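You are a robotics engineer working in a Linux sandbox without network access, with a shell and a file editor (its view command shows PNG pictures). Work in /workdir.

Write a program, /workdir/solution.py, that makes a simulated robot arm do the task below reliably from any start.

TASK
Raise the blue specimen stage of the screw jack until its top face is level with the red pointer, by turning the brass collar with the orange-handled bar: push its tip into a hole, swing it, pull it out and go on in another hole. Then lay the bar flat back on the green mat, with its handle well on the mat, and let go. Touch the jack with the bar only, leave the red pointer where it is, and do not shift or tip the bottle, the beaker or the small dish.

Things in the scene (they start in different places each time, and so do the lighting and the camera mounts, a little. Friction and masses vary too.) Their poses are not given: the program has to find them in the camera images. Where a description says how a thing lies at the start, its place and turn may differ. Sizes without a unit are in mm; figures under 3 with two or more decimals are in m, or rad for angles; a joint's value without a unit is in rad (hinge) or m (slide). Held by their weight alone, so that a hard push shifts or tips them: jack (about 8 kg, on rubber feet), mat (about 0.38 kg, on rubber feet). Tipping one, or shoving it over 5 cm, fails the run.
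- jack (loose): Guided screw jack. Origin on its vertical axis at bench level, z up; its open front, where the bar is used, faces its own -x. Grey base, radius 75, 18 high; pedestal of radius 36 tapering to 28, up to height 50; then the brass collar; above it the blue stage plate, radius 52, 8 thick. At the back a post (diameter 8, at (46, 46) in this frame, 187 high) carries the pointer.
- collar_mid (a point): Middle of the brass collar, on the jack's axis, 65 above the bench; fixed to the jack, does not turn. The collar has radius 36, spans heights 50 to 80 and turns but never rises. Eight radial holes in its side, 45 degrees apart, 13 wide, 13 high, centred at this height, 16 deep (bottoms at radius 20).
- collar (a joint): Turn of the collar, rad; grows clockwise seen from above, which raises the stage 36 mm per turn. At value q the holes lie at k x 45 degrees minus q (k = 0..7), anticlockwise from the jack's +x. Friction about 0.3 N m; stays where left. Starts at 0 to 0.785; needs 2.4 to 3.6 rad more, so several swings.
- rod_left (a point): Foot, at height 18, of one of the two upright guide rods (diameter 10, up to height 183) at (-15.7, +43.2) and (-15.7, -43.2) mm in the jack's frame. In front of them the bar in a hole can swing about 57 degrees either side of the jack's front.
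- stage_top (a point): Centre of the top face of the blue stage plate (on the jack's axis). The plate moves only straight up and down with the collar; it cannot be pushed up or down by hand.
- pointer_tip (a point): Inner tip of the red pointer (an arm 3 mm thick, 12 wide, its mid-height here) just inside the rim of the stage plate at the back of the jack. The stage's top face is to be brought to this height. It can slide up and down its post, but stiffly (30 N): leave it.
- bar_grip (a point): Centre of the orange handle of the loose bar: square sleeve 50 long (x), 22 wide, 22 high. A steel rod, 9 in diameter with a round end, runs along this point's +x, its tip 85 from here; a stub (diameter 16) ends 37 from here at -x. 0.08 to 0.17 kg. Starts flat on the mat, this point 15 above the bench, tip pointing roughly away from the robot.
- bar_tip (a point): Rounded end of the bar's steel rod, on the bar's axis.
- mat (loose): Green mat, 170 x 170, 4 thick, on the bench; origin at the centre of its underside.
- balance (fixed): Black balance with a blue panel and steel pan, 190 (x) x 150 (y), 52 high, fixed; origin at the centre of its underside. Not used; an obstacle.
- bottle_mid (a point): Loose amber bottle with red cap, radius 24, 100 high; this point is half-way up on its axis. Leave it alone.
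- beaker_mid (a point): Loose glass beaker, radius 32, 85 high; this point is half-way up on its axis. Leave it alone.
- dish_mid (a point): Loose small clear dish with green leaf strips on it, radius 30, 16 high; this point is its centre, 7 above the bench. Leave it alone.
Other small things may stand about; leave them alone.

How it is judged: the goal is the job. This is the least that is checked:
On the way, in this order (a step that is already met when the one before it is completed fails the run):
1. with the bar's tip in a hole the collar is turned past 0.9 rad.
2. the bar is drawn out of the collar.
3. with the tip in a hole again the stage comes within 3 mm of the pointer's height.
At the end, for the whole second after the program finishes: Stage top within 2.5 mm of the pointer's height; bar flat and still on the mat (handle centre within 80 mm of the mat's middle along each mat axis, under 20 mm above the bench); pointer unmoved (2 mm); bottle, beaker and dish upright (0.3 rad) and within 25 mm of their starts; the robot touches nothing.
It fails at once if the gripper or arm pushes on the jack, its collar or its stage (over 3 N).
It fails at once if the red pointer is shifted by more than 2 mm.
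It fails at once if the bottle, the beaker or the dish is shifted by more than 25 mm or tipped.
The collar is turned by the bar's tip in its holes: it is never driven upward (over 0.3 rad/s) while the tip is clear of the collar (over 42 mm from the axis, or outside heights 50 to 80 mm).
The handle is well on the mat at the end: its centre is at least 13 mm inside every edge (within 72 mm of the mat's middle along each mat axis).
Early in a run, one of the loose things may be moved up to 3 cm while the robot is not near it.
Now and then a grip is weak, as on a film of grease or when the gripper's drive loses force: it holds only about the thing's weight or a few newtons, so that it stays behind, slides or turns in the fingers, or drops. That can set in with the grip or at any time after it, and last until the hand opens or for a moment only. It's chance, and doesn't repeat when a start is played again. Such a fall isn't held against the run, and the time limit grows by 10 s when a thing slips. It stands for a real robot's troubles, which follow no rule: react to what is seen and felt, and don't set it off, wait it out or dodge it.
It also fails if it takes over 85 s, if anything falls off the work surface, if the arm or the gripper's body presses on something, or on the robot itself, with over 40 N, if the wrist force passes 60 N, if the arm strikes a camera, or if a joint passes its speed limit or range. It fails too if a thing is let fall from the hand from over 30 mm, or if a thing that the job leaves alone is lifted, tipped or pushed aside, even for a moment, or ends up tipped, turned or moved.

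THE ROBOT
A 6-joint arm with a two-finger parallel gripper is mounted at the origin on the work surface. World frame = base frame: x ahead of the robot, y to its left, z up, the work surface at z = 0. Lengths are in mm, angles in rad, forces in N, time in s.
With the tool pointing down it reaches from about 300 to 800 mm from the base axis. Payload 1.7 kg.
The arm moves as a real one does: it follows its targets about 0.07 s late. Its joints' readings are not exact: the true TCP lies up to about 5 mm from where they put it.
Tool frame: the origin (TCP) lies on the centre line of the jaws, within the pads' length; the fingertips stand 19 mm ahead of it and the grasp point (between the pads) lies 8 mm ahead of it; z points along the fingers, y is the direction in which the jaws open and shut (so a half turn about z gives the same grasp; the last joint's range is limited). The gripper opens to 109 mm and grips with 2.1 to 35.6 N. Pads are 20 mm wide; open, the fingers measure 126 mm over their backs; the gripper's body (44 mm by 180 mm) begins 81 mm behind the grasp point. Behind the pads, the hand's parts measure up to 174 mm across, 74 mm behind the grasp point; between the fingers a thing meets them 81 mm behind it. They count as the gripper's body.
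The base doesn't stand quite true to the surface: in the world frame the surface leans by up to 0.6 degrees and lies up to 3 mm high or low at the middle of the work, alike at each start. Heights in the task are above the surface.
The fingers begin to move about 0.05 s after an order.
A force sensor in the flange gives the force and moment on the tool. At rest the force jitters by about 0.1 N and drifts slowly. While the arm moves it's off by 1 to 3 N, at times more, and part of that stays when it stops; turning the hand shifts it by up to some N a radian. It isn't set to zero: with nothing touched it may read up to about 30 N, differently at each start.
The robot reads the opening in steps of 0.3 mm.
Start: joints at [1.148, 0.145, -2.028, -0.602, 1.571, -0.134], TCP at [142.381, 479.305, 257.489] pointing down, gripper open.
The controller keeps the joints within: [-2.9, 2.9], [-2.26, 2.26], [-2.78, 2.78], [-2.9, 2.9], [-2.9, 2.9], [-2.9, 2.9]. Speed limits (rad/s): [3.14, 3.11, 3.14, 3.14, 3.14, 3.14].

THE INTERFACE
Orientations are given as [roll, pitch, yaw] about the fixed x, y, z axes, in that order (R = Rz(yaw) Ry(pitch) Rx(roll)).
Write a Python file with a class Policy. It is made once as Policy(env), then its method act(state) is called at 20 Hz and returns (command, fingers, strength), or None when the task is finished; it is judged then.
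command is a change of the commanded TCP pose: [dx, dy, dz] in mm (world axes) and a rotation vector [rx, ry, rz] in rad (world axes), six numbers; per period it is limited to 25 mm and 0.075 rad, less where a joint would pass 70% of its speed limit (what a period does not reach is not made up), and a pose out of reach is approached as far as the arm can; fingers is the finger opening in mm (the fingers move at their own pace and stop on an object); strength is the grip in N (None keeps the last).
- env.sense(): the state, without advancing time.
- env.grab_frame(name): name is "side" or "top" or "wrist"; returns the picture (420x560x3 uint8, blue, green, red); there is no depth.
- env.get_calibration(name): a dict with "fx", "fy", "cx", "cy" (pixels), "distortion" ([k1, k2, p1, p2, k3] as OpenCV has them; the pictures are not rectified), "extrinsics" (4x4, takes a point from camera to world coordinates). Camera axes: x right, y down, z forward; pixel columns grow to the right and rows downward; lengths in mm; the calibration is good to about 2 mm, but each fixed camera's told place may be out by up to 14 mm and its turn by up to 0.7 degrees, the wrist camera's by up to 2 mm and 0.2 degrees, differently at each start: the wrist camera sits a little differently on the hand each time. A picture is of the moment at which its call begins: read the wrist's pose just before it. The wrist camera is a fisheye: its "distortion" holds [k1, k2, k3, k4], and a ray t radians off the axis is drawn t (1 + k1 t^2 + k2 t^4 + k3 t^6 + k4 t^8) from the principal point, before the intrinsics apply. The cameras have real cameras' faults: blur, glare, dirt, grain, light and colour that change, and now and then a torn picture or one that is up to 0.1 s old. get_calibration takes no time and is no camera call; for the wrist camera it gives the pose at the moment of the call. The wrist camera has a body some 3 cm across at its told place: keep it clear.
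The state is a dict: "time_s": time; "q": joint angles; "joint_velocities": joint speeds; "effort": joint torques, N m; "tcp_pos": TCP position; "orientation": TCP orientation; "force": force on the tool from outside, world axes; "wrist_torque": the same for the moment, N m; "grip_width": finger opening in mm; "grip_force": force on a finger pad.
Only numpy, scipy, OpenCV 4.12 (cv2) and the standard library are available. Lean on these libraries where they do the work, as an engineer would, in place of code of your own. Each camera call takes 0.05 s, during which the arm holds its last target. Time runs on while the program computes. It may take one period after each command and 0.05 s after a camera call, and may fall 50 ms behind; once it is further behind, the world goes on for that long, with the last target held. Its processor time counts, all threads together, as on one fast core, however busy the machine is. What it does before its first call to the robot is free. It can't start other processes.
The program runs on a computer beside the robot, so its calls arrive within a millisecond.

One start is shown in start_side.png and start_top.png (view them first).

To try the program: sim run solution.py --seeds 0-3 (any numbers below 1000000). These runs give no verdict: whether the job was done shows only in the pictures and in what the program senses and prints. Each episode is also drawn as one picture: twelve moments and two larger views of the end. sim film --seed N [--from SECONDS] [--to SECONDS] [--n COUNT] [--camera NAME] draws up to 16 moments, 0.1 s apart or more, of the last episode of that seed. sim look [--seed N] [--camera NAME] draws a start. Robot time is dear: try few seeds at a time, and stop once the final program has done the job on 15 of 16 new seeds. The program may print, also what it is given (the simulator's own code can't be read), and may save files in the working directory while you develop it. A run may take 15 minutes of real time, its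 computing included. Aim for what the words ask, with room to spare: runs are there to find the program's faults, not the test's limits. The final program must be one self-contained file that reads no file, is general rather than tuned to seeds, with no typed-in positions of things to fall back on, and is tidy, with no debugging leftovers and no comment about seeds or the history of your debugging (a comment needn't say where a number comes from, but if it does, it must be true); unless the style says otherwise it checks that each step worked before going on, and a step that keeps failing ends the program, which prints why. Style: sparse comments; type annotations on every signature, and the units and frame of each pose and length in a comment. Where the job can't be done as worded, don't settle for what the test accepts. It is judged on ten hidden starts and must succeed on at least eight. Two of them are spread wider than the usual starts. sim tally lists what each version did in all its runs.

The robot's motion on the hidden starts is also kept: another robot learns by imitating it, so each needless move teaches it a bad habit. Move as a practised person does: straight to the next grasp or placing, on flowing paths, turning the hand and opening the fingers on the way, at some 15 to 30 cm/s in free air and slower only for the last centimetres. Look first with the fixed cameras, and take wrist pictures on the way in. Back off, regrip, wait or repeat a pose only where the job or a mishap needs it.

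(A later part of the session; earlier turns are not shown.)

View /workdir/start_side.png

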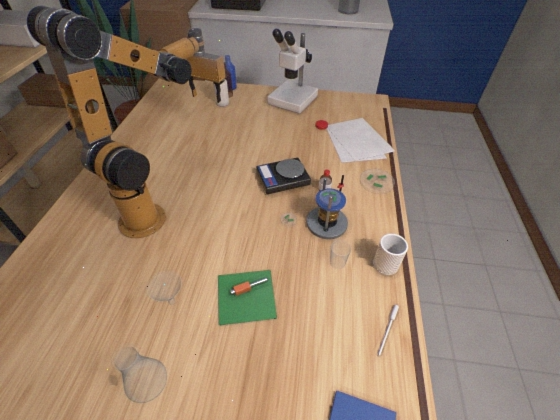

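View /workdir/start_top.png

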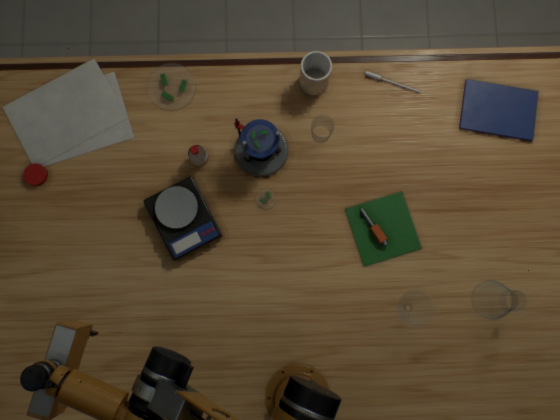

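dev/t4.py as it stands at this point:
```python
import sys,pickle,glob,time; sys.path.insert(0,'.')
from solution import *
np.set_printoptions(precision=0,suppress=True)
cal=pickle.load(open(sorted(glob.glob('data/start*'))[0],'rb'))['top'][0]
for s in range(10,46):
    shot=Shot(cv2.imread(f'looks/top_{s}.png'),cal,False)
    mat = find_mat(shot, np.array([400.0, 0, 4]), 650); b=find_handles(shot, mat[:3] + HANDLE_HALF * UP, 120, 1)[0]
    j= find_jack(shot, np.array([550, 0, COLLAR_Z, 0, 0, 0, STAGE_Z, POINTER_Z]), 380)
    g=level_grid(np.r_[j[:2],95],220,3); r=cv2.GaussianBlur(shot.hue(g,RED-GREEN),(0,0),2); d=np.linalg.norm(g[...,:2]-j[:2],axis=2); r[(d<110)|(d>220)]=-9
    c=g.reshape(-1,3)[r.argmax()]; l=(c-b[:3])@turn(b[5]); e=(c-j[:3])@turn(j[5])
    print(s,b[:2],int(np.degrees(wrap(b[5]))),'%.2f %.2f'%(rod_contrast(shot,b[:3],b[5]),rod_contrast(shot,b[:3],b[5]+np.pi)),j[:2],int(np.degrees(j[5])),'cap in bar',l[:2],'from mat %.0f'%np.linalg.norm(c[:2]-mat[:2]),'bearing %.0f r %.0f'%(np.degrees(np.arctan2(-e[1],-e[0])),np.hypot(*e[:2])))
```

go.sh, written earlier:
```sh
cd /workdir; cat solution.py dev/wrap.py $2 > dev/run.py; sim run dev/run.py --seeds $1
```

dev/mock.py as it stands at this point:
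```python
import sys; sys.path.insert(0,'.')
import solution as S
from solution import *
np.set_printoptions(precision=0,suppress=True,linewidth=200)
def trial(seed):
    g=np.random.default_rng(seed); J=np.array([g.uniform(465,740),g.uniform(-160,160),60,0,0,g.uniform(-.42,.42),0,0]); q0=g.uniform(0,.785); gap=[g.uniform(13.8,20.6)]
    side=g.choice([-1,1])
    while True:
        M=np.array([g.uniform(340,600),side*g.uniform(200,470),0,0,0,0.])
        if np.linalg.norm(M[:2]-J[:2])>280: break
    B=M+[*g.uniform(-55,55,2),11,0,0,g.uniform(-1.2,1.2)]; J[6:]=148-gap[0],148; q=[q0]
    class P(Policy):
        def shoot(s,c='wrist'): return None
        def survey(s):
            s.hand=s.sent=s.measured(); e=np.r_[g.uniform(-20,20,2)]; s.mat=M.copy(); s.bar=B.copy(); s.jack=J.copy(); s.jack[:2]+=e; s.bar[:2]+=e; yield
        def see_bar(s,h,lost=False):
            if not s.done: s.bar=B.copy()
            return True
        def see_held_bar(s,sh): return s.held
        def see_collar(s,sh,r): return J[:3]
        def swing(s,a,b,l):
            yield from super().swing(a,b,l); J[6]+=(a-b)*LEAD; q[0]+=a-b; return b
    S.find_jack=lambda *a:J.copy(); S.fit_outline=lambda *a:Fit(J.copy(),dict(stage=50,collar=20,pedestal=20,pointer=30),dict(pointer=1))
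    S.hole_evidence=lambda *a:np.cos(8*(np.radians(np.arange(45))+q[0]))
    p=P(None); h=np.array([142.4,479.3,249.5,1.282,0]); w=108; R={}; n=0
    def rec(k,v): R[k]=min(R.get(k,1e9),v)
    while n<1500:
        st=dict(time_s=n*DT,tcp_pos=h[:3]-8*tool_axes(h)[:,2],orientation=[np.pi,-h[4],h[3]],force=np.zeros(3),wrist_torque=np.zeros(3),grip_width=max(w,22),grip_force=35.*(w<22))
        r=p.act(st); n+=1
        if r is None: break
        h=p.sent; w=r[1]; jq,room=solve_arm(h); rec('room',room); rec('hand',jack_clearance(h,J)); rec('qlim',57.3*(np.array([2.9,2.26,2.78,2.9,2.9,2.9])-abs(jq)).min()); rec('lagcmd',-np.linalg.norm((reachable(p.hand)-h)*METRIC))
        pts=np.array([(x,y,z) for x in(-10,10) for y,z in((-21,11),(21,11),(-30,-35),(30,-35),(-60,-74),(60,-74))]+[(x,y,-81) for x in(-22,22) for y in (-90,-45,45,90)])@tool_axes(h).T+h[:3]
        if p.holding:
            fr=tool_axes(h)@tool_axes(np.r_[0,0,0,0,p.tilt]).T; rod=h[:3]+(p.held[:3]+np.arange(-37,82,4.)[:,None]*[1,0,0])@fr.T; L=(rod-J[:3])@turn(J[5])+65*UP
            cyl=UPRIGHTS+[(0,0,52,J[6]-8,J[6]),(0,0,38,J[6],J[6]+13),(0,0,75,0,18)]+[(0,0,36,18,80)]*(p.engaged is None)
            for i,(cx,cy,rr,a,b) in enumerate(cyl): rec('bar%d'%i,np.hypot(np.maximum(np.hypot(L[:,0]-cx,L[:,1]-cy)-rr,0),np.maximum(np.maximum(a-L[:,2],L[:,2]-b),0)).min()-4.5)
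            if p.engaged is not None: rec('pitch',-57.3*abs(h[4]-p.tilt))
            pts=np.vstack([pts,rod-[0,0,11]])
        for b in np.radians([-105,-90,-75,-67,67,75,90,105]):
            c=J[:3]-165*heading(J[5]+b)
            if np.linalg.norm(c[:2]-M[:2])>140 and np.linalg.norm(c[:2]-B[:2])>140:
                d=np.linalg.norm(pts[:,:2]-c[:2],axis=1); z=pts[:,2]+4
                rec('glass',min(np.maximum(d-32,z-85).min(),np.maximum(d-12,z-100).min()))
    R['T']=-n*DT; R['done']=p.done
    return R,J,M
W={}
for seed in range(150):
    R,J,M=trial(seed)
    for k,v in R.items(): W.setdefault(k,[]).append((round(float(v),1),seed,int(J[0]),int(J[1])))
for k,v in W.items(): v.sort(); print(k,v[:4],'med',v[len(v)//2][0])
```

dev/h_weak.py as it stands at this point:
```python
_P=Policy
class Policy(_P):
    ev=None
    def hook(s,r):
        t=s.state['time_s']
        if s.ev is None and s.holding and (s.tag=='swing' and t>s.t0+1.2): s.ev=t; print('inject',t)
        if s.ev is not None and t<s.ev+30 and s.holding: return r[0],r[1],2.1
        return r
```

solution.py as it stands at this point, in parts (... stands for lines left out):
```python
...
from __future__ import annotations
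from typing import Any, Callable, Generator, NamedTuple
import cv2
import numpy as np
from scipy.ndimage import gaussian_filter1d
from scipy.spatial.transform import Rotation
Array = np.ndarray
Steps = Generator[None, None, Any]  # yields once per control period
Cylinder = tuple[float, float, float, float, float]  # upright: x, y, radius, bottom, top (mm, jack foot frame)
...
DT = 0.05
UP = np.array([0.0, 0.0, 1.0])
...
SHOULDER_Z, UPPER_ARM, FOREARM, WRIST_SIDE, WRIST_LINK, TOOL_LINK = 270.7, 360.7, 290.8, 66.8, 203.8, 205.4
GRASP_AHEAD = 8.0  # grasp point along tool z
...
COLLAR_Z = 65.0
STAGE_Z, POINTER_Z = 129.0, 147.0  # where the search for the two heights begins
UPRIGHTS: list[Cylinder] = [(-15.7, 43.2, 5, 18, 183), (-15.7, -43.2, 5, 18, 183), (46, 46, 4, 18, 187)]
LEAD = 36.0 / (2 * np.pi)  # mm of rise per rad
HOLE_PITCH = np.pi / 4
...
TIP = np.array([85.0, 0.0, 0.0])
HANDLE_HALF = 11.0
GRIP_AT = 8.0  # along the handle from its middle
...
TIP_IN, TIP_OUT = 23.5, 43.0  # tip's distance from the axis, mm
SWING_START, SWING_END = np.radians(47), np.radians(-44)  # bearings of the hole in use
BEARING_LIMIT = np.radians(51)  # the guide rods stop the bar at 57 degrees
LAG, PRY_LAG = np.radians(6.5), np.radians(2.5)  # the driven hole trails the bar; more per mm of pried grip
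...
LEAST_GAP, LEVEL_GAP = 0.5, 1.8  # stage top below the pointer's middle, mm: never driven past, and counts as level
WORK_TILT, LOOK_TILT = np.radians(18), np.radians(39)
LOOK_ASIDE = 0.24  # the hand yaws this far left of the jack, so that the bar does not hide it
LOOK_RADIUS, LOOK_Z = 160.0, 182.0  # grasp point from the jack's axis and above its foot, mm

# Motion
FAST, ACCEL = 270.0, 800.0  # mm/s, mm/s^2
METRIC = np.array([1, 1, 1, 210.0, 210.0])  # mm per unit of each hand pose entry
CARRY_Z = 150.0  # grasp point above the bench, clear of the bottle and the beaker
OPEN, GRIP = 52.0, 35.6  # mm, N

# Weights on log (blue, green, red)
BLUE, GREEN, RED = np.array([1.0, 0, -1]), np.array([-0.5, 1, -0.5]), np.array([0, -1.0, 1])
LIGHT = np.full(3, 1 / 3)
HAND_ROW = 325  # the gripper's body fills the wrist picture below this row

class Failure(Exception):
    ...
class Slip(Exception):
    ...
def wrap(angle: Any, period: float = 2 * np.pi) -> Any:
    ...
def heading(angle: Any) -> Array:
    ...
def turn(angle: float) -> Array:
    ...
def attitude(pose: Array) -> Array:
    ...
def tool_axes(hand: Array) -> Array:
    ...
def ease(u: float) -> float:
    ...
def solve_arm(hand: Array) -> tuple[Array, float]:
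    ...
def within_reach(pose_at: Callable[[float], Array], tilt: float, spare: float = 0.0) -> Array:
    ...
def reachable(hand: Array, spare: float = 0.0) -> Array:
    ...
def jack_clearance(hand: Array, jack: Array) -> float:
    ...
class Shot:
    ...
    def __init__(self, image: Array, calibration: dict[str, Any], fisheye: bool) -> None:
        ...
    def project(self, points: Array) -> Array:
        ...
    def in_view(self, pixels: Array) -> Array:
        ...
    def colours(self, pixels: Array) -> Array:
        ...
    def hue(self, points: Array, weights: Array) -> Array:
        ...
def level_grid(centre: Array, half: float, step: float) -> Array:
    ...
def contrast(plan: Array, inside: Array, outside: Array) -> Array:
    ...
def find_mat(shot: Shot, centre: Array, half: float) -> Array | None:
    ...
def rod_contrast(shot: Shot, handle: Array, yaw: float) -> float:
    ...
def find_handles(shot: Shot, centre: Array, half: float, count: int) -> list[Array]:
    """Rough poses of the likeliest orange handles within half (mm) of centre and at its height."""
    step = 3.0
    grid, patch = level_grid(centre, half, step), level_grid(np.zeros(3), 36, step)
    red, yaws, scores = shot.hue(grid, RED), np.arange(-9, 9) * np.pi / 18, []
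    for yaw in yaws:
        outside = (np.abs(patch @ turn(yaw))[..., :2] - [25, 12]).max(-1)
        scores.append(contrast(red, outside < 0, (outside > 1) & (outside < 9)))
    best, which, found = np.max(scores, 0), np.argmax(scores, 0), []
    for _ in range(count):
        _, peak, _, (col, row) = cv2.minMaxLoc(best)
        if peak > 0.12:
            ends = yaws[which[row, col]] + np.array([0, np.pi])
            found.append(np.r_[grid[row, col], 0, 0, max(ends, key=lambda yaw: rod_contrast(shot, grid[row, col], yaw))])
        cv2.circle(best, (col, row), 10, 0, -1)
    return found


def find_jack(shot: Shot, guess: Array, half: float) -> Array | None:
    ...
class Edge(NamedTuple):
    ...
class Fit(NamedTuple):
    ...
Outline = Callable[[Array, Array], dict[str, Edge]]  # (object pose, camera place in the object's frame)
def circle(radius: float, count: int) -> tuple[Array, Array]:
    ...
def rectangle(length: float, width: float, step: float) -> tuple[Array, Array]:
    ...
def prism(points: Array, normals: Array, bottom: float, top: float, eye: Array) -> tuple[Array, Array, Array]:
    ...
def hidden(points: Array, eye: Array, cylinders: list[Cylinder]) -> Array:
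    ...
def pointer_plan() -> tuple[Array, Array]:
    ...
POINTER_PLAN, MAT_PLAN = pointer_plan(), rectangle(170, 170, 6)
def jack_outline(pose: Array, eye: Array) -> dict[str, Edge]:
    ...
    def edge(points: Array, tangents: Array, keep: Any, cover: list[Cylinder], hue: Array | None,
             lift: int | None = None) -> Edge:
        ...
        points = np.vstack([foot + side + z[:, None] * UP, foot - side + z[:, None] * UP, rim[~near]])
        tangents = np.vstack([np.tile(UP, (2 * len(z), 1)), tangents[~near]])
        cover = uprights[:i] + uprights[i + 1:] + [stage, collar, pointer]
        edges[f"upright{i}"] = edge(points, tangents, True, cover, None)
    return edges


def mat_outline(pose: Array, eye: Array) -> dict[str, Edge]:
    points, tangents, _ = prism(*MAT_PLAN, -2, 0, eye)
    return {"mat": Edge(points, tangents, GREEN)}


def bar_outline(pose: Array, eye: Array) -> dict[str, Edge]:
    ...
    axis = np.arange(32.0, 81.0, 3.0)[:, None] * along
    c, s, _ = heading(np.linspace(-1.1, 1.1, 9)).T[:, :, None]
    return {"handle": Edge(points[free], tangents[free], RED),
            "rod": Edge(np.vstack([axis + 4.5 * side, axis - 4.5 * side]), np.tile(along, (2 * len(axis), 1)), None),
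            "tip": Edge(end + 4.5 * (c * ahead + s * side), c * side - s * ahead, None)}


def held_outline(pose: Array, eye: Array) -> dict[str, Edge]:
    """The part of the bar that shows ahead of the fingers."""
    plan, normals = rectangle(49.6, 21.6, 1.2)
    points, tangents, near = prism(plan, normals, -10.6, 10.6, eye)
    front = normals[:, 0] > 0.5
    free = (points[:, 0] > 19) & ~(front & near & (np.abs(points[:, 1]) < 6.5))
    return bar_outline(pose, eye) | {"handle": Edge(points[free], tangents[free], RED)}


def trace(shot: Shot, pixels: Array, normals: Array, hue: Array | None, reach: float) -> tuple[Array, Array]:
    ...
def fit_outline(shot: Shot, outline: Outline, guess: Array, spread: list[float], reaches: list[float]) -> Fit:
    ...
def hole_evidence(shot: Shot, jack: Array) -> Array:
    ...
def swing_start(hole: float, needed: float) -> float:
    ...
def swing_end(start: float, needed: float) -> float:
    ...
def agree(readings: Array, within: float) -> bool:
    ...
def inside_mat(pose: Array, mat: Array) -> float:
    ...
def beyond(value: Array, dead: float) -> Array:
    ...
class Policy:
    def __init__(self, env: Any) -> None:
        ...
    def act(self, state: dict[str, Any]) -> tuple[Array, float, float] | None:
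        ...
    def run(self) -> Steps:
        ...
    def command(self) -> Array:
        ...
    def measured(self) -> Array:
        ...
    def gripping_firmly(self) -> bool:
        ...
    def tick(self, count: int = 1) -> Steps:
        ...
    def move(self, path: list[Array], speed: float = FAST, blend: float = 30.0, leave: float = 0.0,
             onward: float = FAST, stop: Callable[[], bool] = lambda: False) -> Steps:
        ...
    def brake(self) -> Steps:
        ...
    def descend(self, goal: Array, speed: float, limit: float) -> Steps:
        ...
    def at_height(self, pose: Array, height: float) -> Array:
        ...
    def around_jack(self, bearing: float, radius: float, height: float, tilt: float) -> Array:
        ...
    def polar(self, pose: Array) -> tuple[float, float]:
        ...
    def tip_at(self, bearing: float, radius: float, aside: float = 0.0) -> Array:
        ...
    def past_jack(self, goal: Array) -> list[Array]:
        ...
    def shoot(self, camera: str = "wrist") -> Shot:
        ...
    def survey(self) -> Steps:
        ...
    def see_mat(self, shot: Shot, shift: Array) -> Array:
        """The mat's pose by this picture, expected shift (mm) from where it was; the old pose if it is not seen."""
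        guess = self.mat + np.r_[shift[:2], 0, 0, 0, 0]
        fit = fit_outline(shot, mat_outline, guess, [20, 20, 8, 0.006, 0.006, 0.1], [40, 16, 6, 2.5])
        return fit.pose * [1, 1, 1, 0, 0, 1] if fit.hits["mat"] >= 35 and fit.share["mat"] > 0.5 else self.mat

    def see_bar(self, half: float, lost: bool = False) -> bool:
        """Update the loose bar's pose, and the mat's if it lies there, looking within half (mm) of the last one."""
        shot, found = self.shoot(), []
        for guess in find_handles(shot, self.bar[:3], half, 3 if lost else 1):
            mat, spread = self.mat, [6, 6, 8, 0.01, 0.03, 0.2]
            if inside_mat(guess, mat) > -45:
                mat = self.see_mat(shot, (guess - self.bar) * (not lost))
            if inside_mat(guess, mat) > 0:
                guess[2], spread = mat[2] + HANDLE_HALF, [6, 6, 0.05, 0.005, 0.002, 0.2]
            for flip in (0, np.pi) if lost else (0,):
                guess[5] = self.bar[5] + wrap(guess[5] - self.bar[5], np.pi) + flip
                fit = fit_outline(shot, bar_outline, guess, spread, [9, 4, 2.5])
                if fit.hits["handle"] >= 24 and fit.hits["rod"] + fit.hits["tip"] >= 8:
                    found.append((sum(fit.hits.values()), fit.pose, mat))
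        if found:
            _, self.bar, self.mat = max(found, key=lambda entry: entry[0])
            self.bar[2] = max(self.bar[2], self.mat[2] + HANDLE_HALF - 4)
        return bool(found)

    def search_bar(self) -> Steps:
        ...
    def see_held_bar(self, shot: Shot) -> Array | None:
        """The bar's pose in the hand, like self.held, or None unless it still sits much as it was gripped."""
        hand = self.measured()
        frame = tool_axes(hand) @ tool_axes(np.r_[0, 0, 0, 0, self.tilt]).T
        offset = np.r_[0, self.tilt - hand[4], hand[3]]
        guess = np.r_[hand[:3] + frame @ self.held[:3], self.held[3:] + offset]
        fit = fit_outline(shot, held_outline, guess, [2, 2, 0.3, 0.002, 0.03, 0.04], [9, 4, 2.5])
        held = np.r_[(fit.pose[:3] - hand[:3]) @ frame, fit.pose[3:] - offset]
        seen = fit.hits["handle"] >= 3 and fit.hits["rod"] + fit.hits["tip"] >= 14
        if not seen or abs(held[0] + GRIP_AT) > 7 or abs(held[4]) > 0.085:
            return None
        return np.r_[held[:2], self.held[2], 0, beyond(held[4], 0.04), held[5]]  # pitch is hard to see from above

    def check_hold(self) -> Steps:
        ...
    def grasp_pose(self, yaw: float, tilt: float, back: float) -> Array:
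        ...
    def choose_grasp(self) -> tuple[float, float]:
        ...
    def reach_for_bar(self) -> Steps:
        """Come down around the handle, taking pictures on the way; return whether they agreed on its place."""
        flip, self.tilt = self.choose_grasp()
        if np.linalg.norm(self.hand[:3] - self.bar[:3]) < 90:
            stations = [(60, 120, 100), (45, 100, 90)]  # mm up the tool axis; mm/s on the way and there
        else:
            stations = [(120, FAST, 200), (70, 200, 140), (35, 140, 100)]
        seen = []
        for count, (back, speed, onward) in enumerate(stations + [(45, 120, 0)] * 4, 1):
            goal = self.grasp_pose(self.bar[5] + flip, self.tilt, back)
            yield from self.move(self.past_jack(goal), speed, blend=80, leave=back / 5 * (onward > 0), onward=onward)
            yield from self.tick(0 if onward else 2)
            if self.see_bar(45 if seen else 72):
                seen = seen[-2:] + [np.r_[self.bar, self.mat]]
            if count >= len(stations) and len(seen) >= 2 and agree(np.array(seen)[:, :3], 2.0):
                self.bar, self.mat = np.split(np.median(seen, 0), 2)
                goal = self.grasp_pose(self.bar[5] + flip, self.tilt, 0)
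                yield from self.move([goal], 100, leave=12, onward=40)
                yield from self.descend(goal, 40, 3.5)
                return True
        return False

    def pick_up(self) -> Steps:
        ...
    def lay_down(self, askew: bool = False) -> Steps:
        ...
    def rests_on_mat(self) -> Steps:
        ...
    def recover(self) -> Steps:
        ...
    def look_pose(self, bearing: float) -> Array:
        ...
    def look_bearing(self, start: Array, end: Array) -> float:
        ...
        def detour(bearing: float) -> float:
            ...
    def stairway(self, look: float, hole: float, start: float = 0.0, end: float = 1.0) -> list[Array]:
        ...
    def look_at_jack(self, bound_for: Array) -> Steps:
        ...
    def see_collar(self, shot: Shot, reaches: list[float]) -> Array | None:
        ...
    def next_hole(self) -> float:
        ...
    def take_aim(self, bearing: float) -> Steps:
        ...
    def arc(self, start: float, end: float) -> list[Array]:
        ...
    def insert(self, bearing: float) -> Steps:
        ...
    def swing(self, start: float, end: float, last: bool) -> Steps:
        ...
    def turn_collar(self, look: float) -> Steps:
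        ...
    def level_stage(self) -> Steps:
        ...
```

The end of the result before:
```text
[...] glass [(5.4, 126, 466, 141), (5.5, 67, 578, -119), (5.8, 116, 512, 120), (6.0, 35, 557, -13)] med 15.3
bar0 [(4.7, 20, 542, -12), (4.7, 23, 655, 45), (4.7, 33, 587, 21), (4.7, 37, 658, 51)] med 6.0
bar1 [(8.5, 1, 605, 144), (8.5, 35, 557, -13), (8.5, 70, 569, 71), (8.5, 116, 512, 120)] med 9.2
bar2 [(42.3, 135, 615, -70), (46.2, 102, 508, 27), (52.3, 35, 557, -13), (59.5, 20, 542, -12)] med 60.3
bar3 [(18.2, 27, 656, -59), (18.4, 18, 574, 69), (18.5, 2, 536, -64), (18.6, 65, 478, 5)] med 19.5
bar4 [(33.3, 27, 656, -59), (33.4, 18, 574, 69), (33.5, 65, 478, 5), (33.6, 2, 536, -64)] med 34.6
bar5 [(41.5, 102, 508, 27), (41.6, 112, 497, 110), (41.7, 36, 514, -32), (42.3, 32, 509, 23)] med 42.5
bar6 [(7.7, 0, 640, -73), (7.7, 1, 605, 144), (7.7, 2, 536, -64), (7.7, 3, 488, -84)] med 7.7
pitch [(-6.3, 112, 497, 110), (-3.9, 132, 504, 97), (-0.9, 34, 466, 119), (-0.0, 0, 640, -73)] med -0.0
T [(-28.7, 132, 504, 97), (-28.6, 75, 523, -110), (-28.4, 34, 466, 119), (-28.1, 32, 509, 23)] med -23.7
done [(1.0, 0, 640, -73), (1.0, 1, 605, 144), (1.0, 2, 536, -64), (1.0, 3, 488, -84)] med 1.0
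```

```bash
cd /workdir; python3 - <<'E'
s=open('dev/mock.py').read()
s=s.replace("rec('glass',min(np.maximum(d-32,z-85).min(),np.maximum(d-12,z-100).min()))","c_=np.minimum(np.maximum(d-32,z-85),np.maximum(d-12,z-100)); i=c_.argmin(); rec('glass %s %s %s'%('67' if abs(b)<1.2 else '75+','hold' if p.holding else 'free','low' if h[2]<30 else 'work' if h[2]<75 else 'high')+(' rod' if i>=20 else ' body' if i>=12 else ' fing'),c_[i])")
open('dev/mock.py','w').write(s)
E
python3 dev/mock.py | grep glass | sort; bash dev/go.sh 105 dev/h_air.py; sed -i 's/t<s.ev+30 and s.holding/t<s.ev+4.5 and s.holding/' dev/h_weak.py;  bash dev/go.sh 106 dev/h_weak.py
```

```text
glass 67 free high body [(54.0, 58, 549, 121), (56.9, 88, 521, 65), (61.9, 114, 665, -114), (62.0, 113, 484, -111)] med 163.2
glass 67 free high fing [(51.8, 26, 600, -84), (51.9, 112, 497, 110), (53.4, 113, 484, -111), (55.2, 144, 683, -140)] med 125.5
glass 67 free low body [(22.2, 113, 484, -111), (31.9, 114, 665, -114), (33.1, 58, 549, 121), (46.0, 103, 550, -88)] med 203.5
glass 67 free low fing [(87.8, 39, 602, 12), (88.2, 101, 724, -44), (96.6, 144, 683, -140), (97.9, 4, 724, 3)] med 206.9
glass 67 free work body [(30.4, 58, 549, 121), (32.2, 113, 484, -111), (33.3, 114, 665, -114), (41.7, 88, 521, 65)] med 207.3
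glass 67 free work fing [(55.2, 88, 521, 65), (91.7, 39, 602, 12), (92.4, 101, 724, -44), (101.9, 4, 724, 3)] med 211.3
glass 67 hold high body [(49.1, 105, 640, 157), (49.5, 110, 720, 3), (50.1, 63, 619, 157), (50.9, 24, 555, -30)] med 86.8
glass 67 hold high fing [(5.4, 126, 466, 141), (5.5, 67, 578, -119), (5.8, 116, 512, 120), (6.0, 35, 557, -13)] med 27.6
glass 67 hold high rod [(17.3, 65, 478, 5), (18.8, 126, 466, 141), (21.1, 11, 500, 0), (21.5, 12, 533, 142)] med 48.7
glass 67 hold low body [(22.2, 113, 484, -111), (31.9, 114, 665, -114), (36.8, 58, 549, 121), (46.0, 103, 550, -88)] med 198.5
glass 67 hold low rod [(39.1, 101, 724, -44), (46.5, 38, 598, -80), (52.0, 39, 602, 12), (54.0, 52, 634, 23)] med 178.7
glass 67 hold work body [(31.9, 114, 665, -114), (35.0, 113, 484, -111), (36.8, 58, 549, 121), (41.3, 0, 640, -73)] med 41.3
glass 67 hold work fing [(9.7, 126, 466, 141), (10.4, 97, 650, -21), (10.6, 67, 578, -119), (10.7, 53, 468, 70)] med 15.3
glass 67 hold work rod [(12.6, 20, 542, -12), (12.6, 23, 655, 45), (12.6, 33, 587, 21), (12.6, 37, 658, 51)] med 146.3
glass 75+ free high body [(54.0, 58, 549, 121), (54.0, 93, 736, 13), (55.8, 26, 600, -84), (56.9, 88, 521, 65)] med 164.4
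glass 75+ free high fing [(46.7, 65, 478, 5), (48.3, 112, 497, 110), (53.4, 12, 533, 142), (53.7, 26, 600, -84)] med 140.7
glass 75+ free low body [(24.2, 93, 736, 13), (26.6, 88, 521, 65), (27.0, 58, 549, 121), (30.2, 65, 478, 5)] med 199.4
glass 75+ free low fing [(88.2, 39, 602, 12), (92.6, 68, 598, 111), (98.1, 48, 571, 30), (100.8, 21, 679, 33)] med 206.6
glass 75+ free work body [(24.9, 93, 736, 13), (25.6, 58, 549, 121), (27.2, 88, 521, 65), (32.2, 65, 478, 5)] med 199.7
glass 75+ free work fing [(92.3, 39, 602, 12), (97.0, 68, 598, 111), (102.5, 48, 571, 30), (105.1, 80, 667, -154)] med 212.4
glass 75+ hold high body [(49.1, 67, 578, -119), (49.1, 98, 724, 112), (49.2, 77, 681, 16), (49.3, 82, 739, 113)] med 64.6
glass 75+ hold high fing [(19.2, 126, 466, 141), (23.0, 67, 578, -119), (24.1, 60, 554, -151), (24.2, 11, 500, 0)] med 41.9
glass 75+ hold high rod [(21.0, 65, 478, 5), (25.9, 127, 482, -92), (26.8, 126, 466, 141), (27.3, 12, 533, 142)] med 53.5
glass 75+ hold low body [(24.2, 93, 736, 13), (26.6, 88, 521, 65), (30.3, 58, 549, 121), (30.3, 65, 478, 5)] med 190.9
glass 75+ hold low rod [(38.7, 48, 571, 30), (41.8, 39, 602, 12), (46.2, 80, 667, -154), (47.1, 101, 724, -44)] med 168.7
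glass 75+ hold work body [(24.2, 93, 736, 13), (28.3, 88, 521, 65), (30.3, 58, 549, 121), (35.4, 65, 478, 5)] med 41.3
glass 75+ hold work fing [(16.2, 1, 605, 144), (16.2, 20, 542, -12), (16.2, 33, 587, 21), (16.2, 35, 557, -13)] med 16.3
glass 75+ hold work rod [(38.7, 48, 571, 30), (41.8, 39, 602, 12), (43.0, 80, 667, -154), (47.1, 101, 724, -44)] med 146.2
seed 105: ran (44.41 s, 0.36 s of it while the program computed)
  peaks (forces smoothed over 0.04 s; joint_speed as a share of its limit): {'wrist_N': 16.9, 'joint_speed': 0.47}
  printed:
      0.0-  5.5 pick_up bar [ 531.5 -287.3    7.3   -0.     0.    14.6] mat [ 529.8 -291.    -3.7] held [-8.3 -0.  -7.5] tilt 18 True
      5.5-  7.4 look_at_jack at 40 jack [665.3  15.7  53.1   0.    0.    1.  130.8 148.6] gap 17.85 hole 23
    inject 8.8167
      8.8-  8.9 take_aim 24.0->24.0 jack [664.1  11.2  57.6] held [-10.4  -2.6  -7.5   0.    0.   -0.1]
    9.0 s: the grip is 0 N at 28 mm
      9.7- 13.3 search_bar bar [546.6 -42.6  10.3  -0.1  -1.5  25. ] mat [ 529.8 -291.    -3.7] held [-10.4  -2.6  -7.5] tilt 18 None
      9.0- 13.3 recover 
     13.3- 17.0 pick_up bar [547.4 -42.4   7.9   0.6  -1.3  26.4] mat [ 529.8 -291.    -3.7] held [ -7.3   0.  -18.5] tilt 11 False
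     17.0- 22.1 lay_down 
     22.1- 23.7 pick_up bar [ 514.8 -302.4    7.8   -0.     0.    26.5] mat [ 530.3 -290.8   -3.2] held [-8.3 -0.  -7.3] tilt 18 True
     23.7- 25.6 look_at_jack at 40 jack [665.5  15.   54.6   0.    0.    0.9 130.5 148.3] gap 17.77 hole 23
     27.0- 27.1 take_aim 24.0->24.0 jack [664.1  11.1  57.6] held [-10.1  -1.4  -7.3   0.    0.   -0.4]
     27.1- 27.7 insert 24.0 -> 24.0 lift 0.0
     27.7- 30.0 swing 24.0 -> -44.0 lift 0.1 (np.float64(-44.0), False, 21.9)
     31.9- 32.0 take_aim 46.0->44.0 jack [664.2  12.   58. ] held [-10.5  -1.6  -7.3   0.    0.   -0.2]
     32.0- 32.6 insert 44.0 -> 44.0 lift 0.1
     32.6- 34.8 swing 44.0 -> -24.3 lift 0.1 (np.float64(-24.3), False, 21.9)
     36.0- 36.1 take_aim 20.7->18.0 jack [664.   10.9  57.7] held [-10.4  -1.5  -7.3   0.    0.   -0.4]
     36.1- 36.7 insert 18.0 -> 18.0 lift -0.1
     36.7- 38.3 swing 18.0 -> -13.7 lift -0.1 (np.float64(-0.1), True, 21.9)
     38.3- 39.7 look_at_jack at 40 jack [665.   14.1  56.1   0.    0.    1.2 145.6 146.5] gap 1.09 hole 2
     39.7- 42.9 lay_down 
     42.9- 43.0 rests_on_mat bar [ 522.1 -302.9    7.6    0.2    0.    54. ] mat [ 530.8 -289.9   -3.4] held [-10.4  -1.5  -7.3] tilt 18 True
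    data/r_1799218823_664.pkl
seed 105 drawn, picture: /workdir/pics/film_23_105.png
1 run
seed 106: ran (36.29 s, 0.14 s of it while the program computed)
  peaks (forces smoothed over 0.04 s; joint_speed as a share of its limit): {'wrist_N': 13.93, 'joint_speed': 0.53}
  printed:
      0.0-  5.7 pick_up bar [ 547.3 -316.4    8.4    0.     0.   -11.6] mat [ 594.1 -262.3   -2.6] held [-8.  -0.  -7.5] tilt 18 True
      5.7-  8.0 look_at_jack at 45 jack [667.5  47.7  56.5   0.    0.   -0.7 131.6 146.4] gap 14.78 hole 2
      9.3-  9.4 take_aim 47.0->47.0 jack [667.3  44.7  58.9] held [-7.6 -0.  -7.5  0.   0.  -0.2]
      9.4- 10.0 insert 47.0 -> 47.0 lift 0.0
    inject 11.1667
    11.3 s: the grip is 2 N at 25 mm
     12.1- 17.5 lay_down 
     11.3- 17.5 recover 
     17.5- 19.0 pick_up bar [ 578.2 -274.9    7.9    0.     0.    36.6] mat [ 594.2 -262.5   -3.1] held [-8.4 -0.  -7.3] tilt 18 True
     19.0- 20.8 look_at_jack at 50 jack [667.3  47.5  56.9   0.    0.   -1.1 135.5 146.4] gap 10.93 hole 8
     22.6- 22.7 take_aim 8.0->8.0 jack [667.4  43.5  58.7] held [-8.5  0.1 -7.3  0.   0.  -0. ]
     22.7- 23.3 insert 8.0 -> 8.0 lift 0.0
     23.3- 25.3 swing 8.0 -> -44.0 lift 0.0 (np.float64(-44.0), False, 21.9)
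     27.2- 27.3 take_aim 46.0->47.0 jack [667.2  44.8  58.7] held [-8.5  0.1 -7.3  0.   0.  -0.1]
     27.3- 28.0 insert 47.0 -> 47.0 lift -0.1
     28.0- 30.2 swing 47.0 -> -6.3 lift -0.1 (np.float64(1.9), True, 21.9)
     30.2- 31.7 look_at_jack at 50 jack [666.9  46.6  58.2   0.    0.   -0.6 145.1 145.8] gap 0.88 hole 4
     31.7- 34.8 lay_down 
     34.8- 34.9 rests_on_mat bar [ 585.3 -274.6    8.1   -0.     0.    57.4] mat [ 594.3 -262.5   -2.9] held [-8.5  0.1 -7.3] tilt 18 True
    data/r_1799218915_667.pkl
seed 106 drawn, picture: /workdir/pics/film_24_106.png
1 run
```

```bash
cd /workdir; python3 - <<'E'
import pickle,glob,numpy as np,cv2
np.set_printoptions(precision=1,suppress=True,linewidth=200)
log,im,fits=pickle.load(open('data/r_1799218823_664.pkl','rb'))
ks=[k for k,i in enumerate(im) if 9.5<i[2]['time_s']<17]
for k,n,g,p,h,s in fits:
    if n=='bar_outline' and k in ks: print(k,g,p,h)
I=[im[k][4] for k in ks]; I+=[I[0]*0]*(9-len(I))
cv2.imwrite('z.png',np.vstack([np.hstack(I[a:a+3]) for a in (0,3,6)]))
for l in log:
  if 15.7<l['time_s']<17.4: print(round(l['time_s'],2),l['cmd'][:3],l['tcp_pos'],l['force']-log[0]['force'],round(l['grip_width'],1),round(l['grip_force'],1))
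E
```

View /workdir/z.png

```text
10 [ 668.8 -186.4    7.3    0.     0.    -0.7] [ 673.6 -189.    15.7    0.     0.    -0.6] {'handle': 12, 'rod': 0, 'tip': 0}
10 [ 668.8 -186.4    7.3    0.     0.     2.4] [ 666.7 -187.5   13.6   -0.    -0.     2.4] {'handle': 10, 'rod': 12, 'tip': 4}
10 [ 587.8 -198.4    7.3    0.     0.    -0.2] [ 583.  -195.7    3.6    0.     0.    -0.1] {'handle': 20, 'rod': 8, 'tip': 8}
10 [ 587.8 -198.4    7.3    0.     0.     3. ] [ 590.7 -197.6    4.2    0.     0.     3.1] {'handle': 12, 'rod': 9, 'tip': 7}
10 [ 512.8 -189.4    7.3    0.     0.    -0.2] [ 509.1 -187.8    2.5   -0.     0.    -0.3] {'handle': 11, 'rod': 12, 'tip': 8}
10 [ 512.8 -189.4    7.3    0.     0.     3. ] [ 518.6 -188.4    2.1    0.     0.     3.1] {'handle': 20, 'rod': 0, 'tip': 5}
11 [ 623.1 -268.9    7.3    0.     0.     1.6] [ 626.4 -262.4    9.    -0.     0.     1.6] {'handle': 7, 'rod': 6, 'tip': 4}
11 [ 623.1 -268.9    7.3    0.     0.     4.7] [ 620.  -281.3   18.7    0.    -0.     4.5] {'handle': 17, 'rod': 8, 'tip': 3}
11 [ 584.1 -196.9    7.3    0.     0.    -0.2] [ 579.8 -197.     3.3    0.     0.    -0.1] {'handle': 20, 'rod': 4, 'tip': 7}
11 [ 584.1 -196.9    7.3    0.     0.     3. ] [ 587.1 -198.1    6.8    0.    -0.     3.1] {'handle': 15, 'rod': 10, 'tip': 7}
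11 [ 503.1 -187.9    7.3    0.     0.    -0.2] [ 494.7 -187.7   -0.5   -0.     0.    -0.3] {'handle': 10, 'rod': 12, 'tip': 8}
11 [ 503.1 -187.9    7.3    0.     0.     3. ] [ 503.1 -188.1    5.9    0.    -0.     3.2] {'handle': 9, 'rod': 5, 'tip': 0}
12 [485.4 258.5   7.3   0.    0.    1.6] [486.9 254.1  -1.2  -0.    0.    1.6] {'handle': 7, 'rod': 4, 'tip': 5}
12 [485.4 258.5   7.3   0.    0.    4.7] [491.3 258.3   6.6   0.    0.    4.6] {'handle': 19, 'rod': 12, 'tip': 0}
12 [659.4   3.5   7.3   0.    0.    1.6] [662.2  -0.7   0.5  -0.   -0.    1.5] {'handle': 17, 'rod': 6, 'tip': 7}
12 [659.4   3.5   7.3   0.    0.    4.7] [661.3  -4.9   3.1   0.   -0.    4.7] {'handle': 19, 'rod': 17, 'tip': 1}
12 [548.4 -41.5   7.3   0.    0.    0.3] [546.6 -42.6  10.3  -0.   -0.    0.4] {'handle': 51, 'rod': 23, 'tip': 4}
12 [548.4 -41.5   7.3   0.    0.    3.5] [542.6 -45.3   7.7   0.   -0.    3.5] {'handle': 39, 'rod': 4, 'tip': 5}
13 [546.6 -42.6  10.3   0.    0.    0.5] [546.4 -43.   17.8  -0.    0.    0.4] {'handle': 47, 'rod': 25, 'tip': 7}
14 [513.4   2.   17.8   0.    0.   -0. ] [516.7   1.6  18.2   0.   -0.   -0.1] {'handle': 8, 'rod': 6, 'tip': 3}
15 [546.4 -43.   17.8   0.    0.    0.5] [547.4 -42.4   9.1   0.   -0.    0.5] {'handle': 36, 'rod': 29, 'tip': 7}
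16 [544.4 -42.4   9.1   0.    0.    0.5] [546.3 -42.5   4.5   0.   -0.    0.5] {'handle': 40, 'rod': 25, 'tip': 4}
17 [543.3 -42.5   4.5   0.    0.    0.5] [547.6 -42.4   7.9   0.   -0.    0.5] {'handle': 35, 'rod': 30, 'tip': 7}
15.72 [548.9 -41.4  39.3] [544.5 -42.6  60.5] [ 0.9 -3.2  1.2] 51.8 0.0
15.78 [550.  -40.9  34.5] [544.9 -42.7  55.8] [ 1.  -4.3  1.8] 51.8 0.0
15.82 [551.  -40.4  29.9] [545.6 -42.5  49.9] [ 0.9 -4.3  1.6] 51.8 0.0
15.88 [551.8 -40.1  26.5] [546.3 -42.1  44. ] [ 1.7 -3.   0.8] 51.8 0.0
15.93 [552.3 -39.9  24.2] [547.  -41.5  38.5] [ 2.2 -3.1  0.3] 51.8 0.0
15.97 [552.7 -39.7  22.3] [547.7 -40.9  34. ] [ 1.7 -2.5 -0. ] 51.8 0.0
16.02 [553.2 -39.5  20.3] [548.5 -40.5  30.9] [ 2.8 -3.4  0.5] 51.8 0.0
16.07 [553.2 -39.5  24.9] [549.5 -40.2  29.5] [-0.3 -3.9  7.6] 52.2 3.8
16.12 [553.2 -39.5  25.5] [551.1 -40.   29.5] [-0.3 -3.5  8.9] 52.2 4.1
16.18 [553.2 -39.5  25.5] [551.6 -40.   30.3] [ 1.2 -2.8  0.2] 52.2 0.0
16.23 [553.2 -39.5  25.5] [552.2 -40.1  32.1] [ 1.  -3.2  1.3] 51.8 0.0
16.27 [553.2 -39.5  25.5] [552.6 -40.2  33.5] [ 1.6 -2.8  0.3] 48.6 0.0
16.32 [553.2 -39.5  25.5] [552.8 -40.2  34.2] [ 1.8 -2.7  0.4] 42.2 0.0
16.38 [553.2 -39.5  25.5] [552.7 -40.1  34.3] [ 1.7 -2.9  0.2] 35.1 0.0
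16.43 [553.2 -39.5  25.5] [552.6 -40.1  34.2] [ 1.7 -2.8  0.7] 27.4 0.0
16.48 [553.2 -39.5  25.5] [552.6 -40.1  34.2] [ 2.2 -3.2  0.7] 21.6 35.6
16.52 [551.4 -40.4  25.9] [552.5 -40.1  34.2] [ 1.6 -2.7  0.6] 21.6 35.6
16.57 [548.8 -41.7  26.4] [552.5 -40.1  34.3] [ 2.6 -2.9 -0.2] 21.6 35.6
16.62 [546.1 -43.   26.9] [551.5 -39.8  34.1] [ 2.3 -3.   0.7] 21.6 35.6
16.68 [543.5 -44.3  27.4] [549.  -39.8  34. ] [ 2.7 -1.8  1.9] 21.6 35.6
16.73 [540.8 -45.6  27.8] [545.8 -40.6  34. ] [ 2.1 -1.8 -0.7] 21.6 35.6
16.77 [538.2 -47.   28.3] [542.5 -42.1  34.3] [ 2.3 -1.9 -0.4] 21.6 35.6
16.82 [535.5 -48.3  28.8] [539.7 -43.7  35. ] [ 2.1 -2.8 -0.5] 21.6 35.6
16.88 [532.9 -49.6  29.3] [537.1 -45.5  35.8] [ 2.2 -3.  -0.7] 21.6 35.6
16.93 [530.2 -50.9  29.8] [534.6 -47.3  36.5] [ 1.8 -2.8 -0.8] 21.6 35.6
16.98 [527.6 -52.2  30.3] [532.1 -48.9  37.2] [ 2.  -2.7 -0.1] 21.6 35.6
17.02 [525.3 -53.3  32.8] [529.5 -50.4  37.9] [ 1.7 -2.5 -0.1] 21.6 35.6
17.07 [523.5 -54.3  37.1] [526.9 -51.9  38.5] [ 1.7 -2.6 -1. ] 21.6 35.6
17.12 [522.1 -54.9  43.5] [524.1 -53.1  39.4] [ 1.8 -3.8 -2.2] 21.6 35.6
17.18 [521.3 -55.4  51.7] [522.3 -54.3  43.1] [ 1.8 -3.7 -1.4] 21.6 35.6
17.23 [520.9 -55.5  61.8] [521.2 -55.2  49. ] [ 2.8 -3.3 -2.2] 21.6 35.6
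17.27 [521.1 -55.4  73.9] [520.  -55.8  56.2] [ 2.1 -3.  -2.4] 21.6 35.6
17.32 [521.8 -55.1  87.4] [519.4 -56.1  65.4] [ 2.3 -2.5 -2.3] 21.6 35.6
17.38 [522.5 -54.7 100.9] [519.4 -56.1  76.7] [ 2.5 -2.6 -2.1] 21.6 35.6
```

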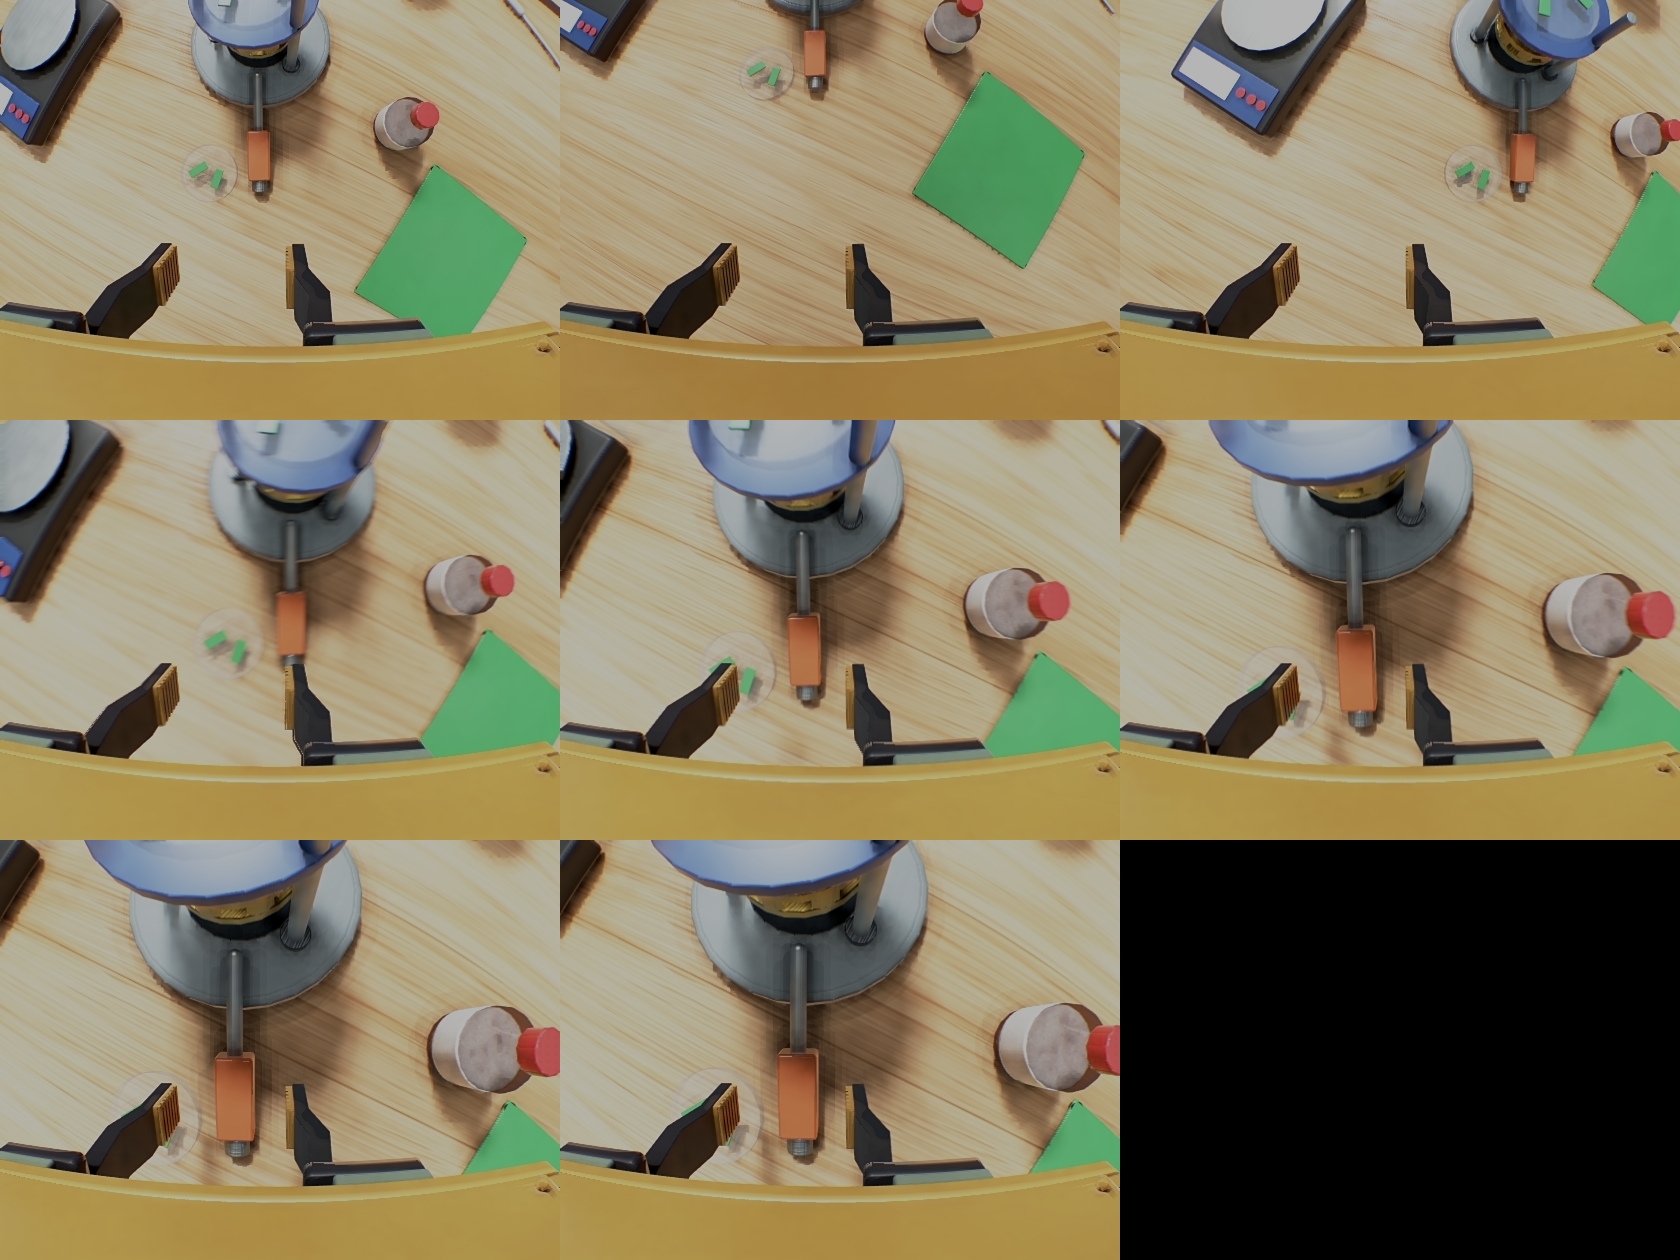

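```bash
cd /workdir; python3 - <<'E'
s=open('solution.py').read()
def rep(a,b,n=1):
    global s
    assert s.count(a)==1,(s.count(a),a)
    s=s.replace(a,b)
rep("    for yaw in yaws:\n        outside","    red = np.maximum(red, np.median(red))  # green is no better a background than the bench\n    for yaw in yaws:\n        outside")
rep('fit.hits["handle"] >= 24','fit.hits["handle"] >= 27')
rep("half, 3 if lost else 1)","half, 4 if lost else 1)")
rep("OPEN, GRIP = 52.0, 35.6  # mm, N","OPEN, NARROW, GRIP = 52.0, 38.0, 35.6  # opening over the mat and among other things, mm; N")
rep("        flip, self.tilt = self.choose_grasp()\n","        flip, self.tilt = self.choose_grasp()\n        self.fingers = OPEN if inside_mat(self.bar, self.mat) > 0 else NARROW\n")
open('solution.py','w').write(s)
E
python3 dev/t4.py | cut -c1-40 | paste - - - ; cat > dev/t5.py <<'E'
import sys,pickle,glob,time; sys.path.insert(0,'.')
from solution import *
np.set_printoptions(precision=1,suppress=True,linewidth=200)
log,im,fits=pickle.load(open('data/r_1799218823_664.pkl','rb'))
for k in (10,11,14):
    P=Policy(None); P.mat=np.array([529.8,-291,-3.7,0,0,[f for f in fits if f[1]=='mat_outline'][1][3][5]]); P.bar=np.array([550,-40,7.3,0,0,.4]); P.shoot=lambda:Shot(im[k][4],im[k][3],True); t=time.time()
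    print(k,P.see_bar(180 if k<14 else 45,k<14),P.bar,time.time()-t)
for f in sorted(glob.glob('data/r_*'))[4:]:
    log,im,fits=pickle.load(open(f,'rb'))
    print(f[-18:],' '.join('%s%s'%(im[k][1][0],list(h.values())) for k,n,g,p,h,s in fits if n=='bar_outline' and im[k][1] in('rests_on_mat','pick_up')).replace(', ',',')[:230])
    print('     held',' '.join('%s'%(list(h.values())) for k,n,g,p,h,s in fits if n=='held_outline').replace(', ',',')[:200])
E
python3 dev/t5.py
```

```text
10 [ 479. -405.] 0 0.18 0.00 [600. -55.]	11 [501. 157.] 0 0.09 0.00 [670. -25.] -	12 [549. 443.] -40 0.09 0.00 [500. 125.]
13 [507. 367.] 40 0.04 0.00 [610.  25.] 	14 [ 547. -276.] 59 0.08 0.00 [715. -75.	15 [ 520. -474.] 29 0.04 -0.00 [650.  10
16 [ 400. -208.] -9 0.10 0.00 [655.  10.	17 [ 543. -346.] -40 0.24 0.00 [680. -25	18 [501. 343.] 0 0.18 0.00 [ 550. -100.]
19 [ 554. -244.] 29 0.07 0.00 [520. 155.	20 [556. 395.] -29 0.19 0.00 [540.  60.]	21 [ 542. -345.] 40 0.08 0.00 [530. -45.
22 [449. 260.] -20 0.13 0.00 [675. -10.]	23 [ 490. -450.] 0 0.17 0.00 [705. -75.]	24 [ 448. -233.] 20 0.18 0.00 [ 610. -11
25 [510. 255.] -59 0.01 0.00 [665.  40.]	26 [541. 427.] -20 0.14 0.00 [ 580. -150	27 [620. 228.] 9 0.11 0.00 [705. -95.] -
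28 [447. 376.] 29 0.14 -0.00 [570.  50.]	29 [ 530. -281.] -40 0.26 0.00 [620.  60	30 [ 420. -420.] 0 0.08 -0.00 [550. -95.
31 [ 486. -256.] -29 0.18 -0.01 [540.  5	32 [ 588. -311.] -20 0.20 0.00 [690.  70	33 [429. 302.] 29 0.26 0.00 [705. -15.] 
34 [492. 295.] -20 0.20 0.00 [555.  15.]	35 [398. 384.] 0 0.18 0.00 [555.  65.] 2	36 [ 366. -297.] -9 0.17 0.01 [620. 100.
37 [428. 254.] 0 0.11 -0.00 [525. -80.] 	38 [472. 280.] -49 0.03 0.00 [575.  -5.]	39 [ 440. -272.] 40 0.04 -0.00 [685. -35
40 [ 446. -405.] 49 0.07 -0.00 [670.  10	41 [435. 369.] 40 0.11 0.00 [570.  70.] 	42 [586. 284.] 20 0.24 0.00 [660. -70.] 
43 [ 419. -370.] 40 0.14 -0.00 [ 600. -1	44 [422. 437.] 0 0.06 0.00 [550.  25.] 2	45 [454. 337.] 29 0.12 0.00 [670.  35.] 
10 True [546.3 -42.3  11.4  -0.   -0.    0.5] 0.17844176292419434
11 True [548.  -40.1   7.2  -0.    0.    0.5] 0.14710378646850586
14 True [546.2 -42.5   6.9   0.   -0.    0.5] 0.0593264102935791
1799217552_487.pkl p[42,15,6] p[24,11,8] p[41,16,5] r[43,25,6]
     held [13,28,6] [14,18,1] [14,23,8] [14,21,7] [11,25,7]
1799217603_511.pkl p[23,12,0] p[49,16,9] p[51,26,9] r[51,32,2]
     held [7,34,6] [10,16,9] [23,6,4] [21,8,6] [20,11,5] [21,24,4]
1799217691_668.pkl p[31,20,0] p[40,16,3] p[31,11,8] r[51,20,0]
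     held [25,24,5] [9,25,6] [24,21,5] [9,22,8] [23,20,7]
1799217841_651.pkl p[42,13,3] p[49,16,4] p[46,13,4] r[50,16,0]
     held [24,28,4] [11,31,4] [23,32,5] [23,15,7] [23,26,7] [23,20,6] [23,18,6] [23,17,7] [22,32,7] [23,20,7]
1799218045_649.pkl p[29,34,5] p[50,17,8] p[49,23,6] r[51,5,0] r[51,7,0] r[51,16,3]
     held [23,17,5] [24,19,6] [24,19,5] [25,18,6]
1799218046_661.pkl p[22,7,0] p[51,26,1] p[51,28,2] p[51,34,9] p[51,34,9] r[51,34,9]
     held [25,20,5] [23,26,5] [12,31,5] [8,26,3] [11,32,9] [24,23,6]
1799218093_510.pkl p[23,12,0] p[49,16,9] p[51,26,9] r[14,1,0] r[13,1,0] r[50,32,2]
     held [7,34,7] [7,16,9] [13,20,7] [12,19,6] [26,34,5]
1799218162_629.pkl p[28,16,7] p[46,29,5] p[47,20,3] p[50,26,5] p[51,5,0] p[47,24,2] p[49,28,3] p[44,26,4] p[45,24,6] r[46,19,4]
     held [25,23,7] [25,23,9] [26,23,8] [11,23,6] [23,27,9] [24,18,6]
1799218221_639.pkl p[34,27,4] p[51,17,1] p[41,17,4] r[51,30,9]
     held [14,34,9] [10,31,9] [9,19,6] [9,26,7] [21,19,5]
1799218270_617.pkl p[25,15,2] p[51,16,1] p[51,32,1] p[51,4,3] p[50,6,1] p[50,7,3] p[51,15,4] p[51,11,4] p[51,11,4] p[51,5,1] p[51,4,1] p[51,9,1] p[51,13,1] p[51,16,1] p[51,4,1] p[51,12,1] p[51,17,3] p[51,13,4] p[51,14,1] p[51,16,4] p[50,11,1] p[51,3
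     held [24,25,5] [22,28,9]
1799218823_664.pkl p[40,17,5] p[31,13,9] p[47,14,6] p[47,25,7] p[8,6,3] p[36,29,7] p[40,25,4] p[35,30,7] p[49,16,5] p[49,16,5] r[50,16,8]
     held [10,15,5] [19,29,7] [6,22,8] [9,27,6] [23,21,6] [9,30,6] [23,19,5] [11,29,5] [6,25,3] [9,27,2]
1799218915_667.pkl p[32,28,0] p[51,17,0] p[50,17,2] p[51,16,0] p[51,15,0] r[51,15,0]
     held [23,23,9] [23,24,7] [11,30,8] [21,18,9] [23,25,5] [9,28,5] [21,18,6] [24,31,2]
```

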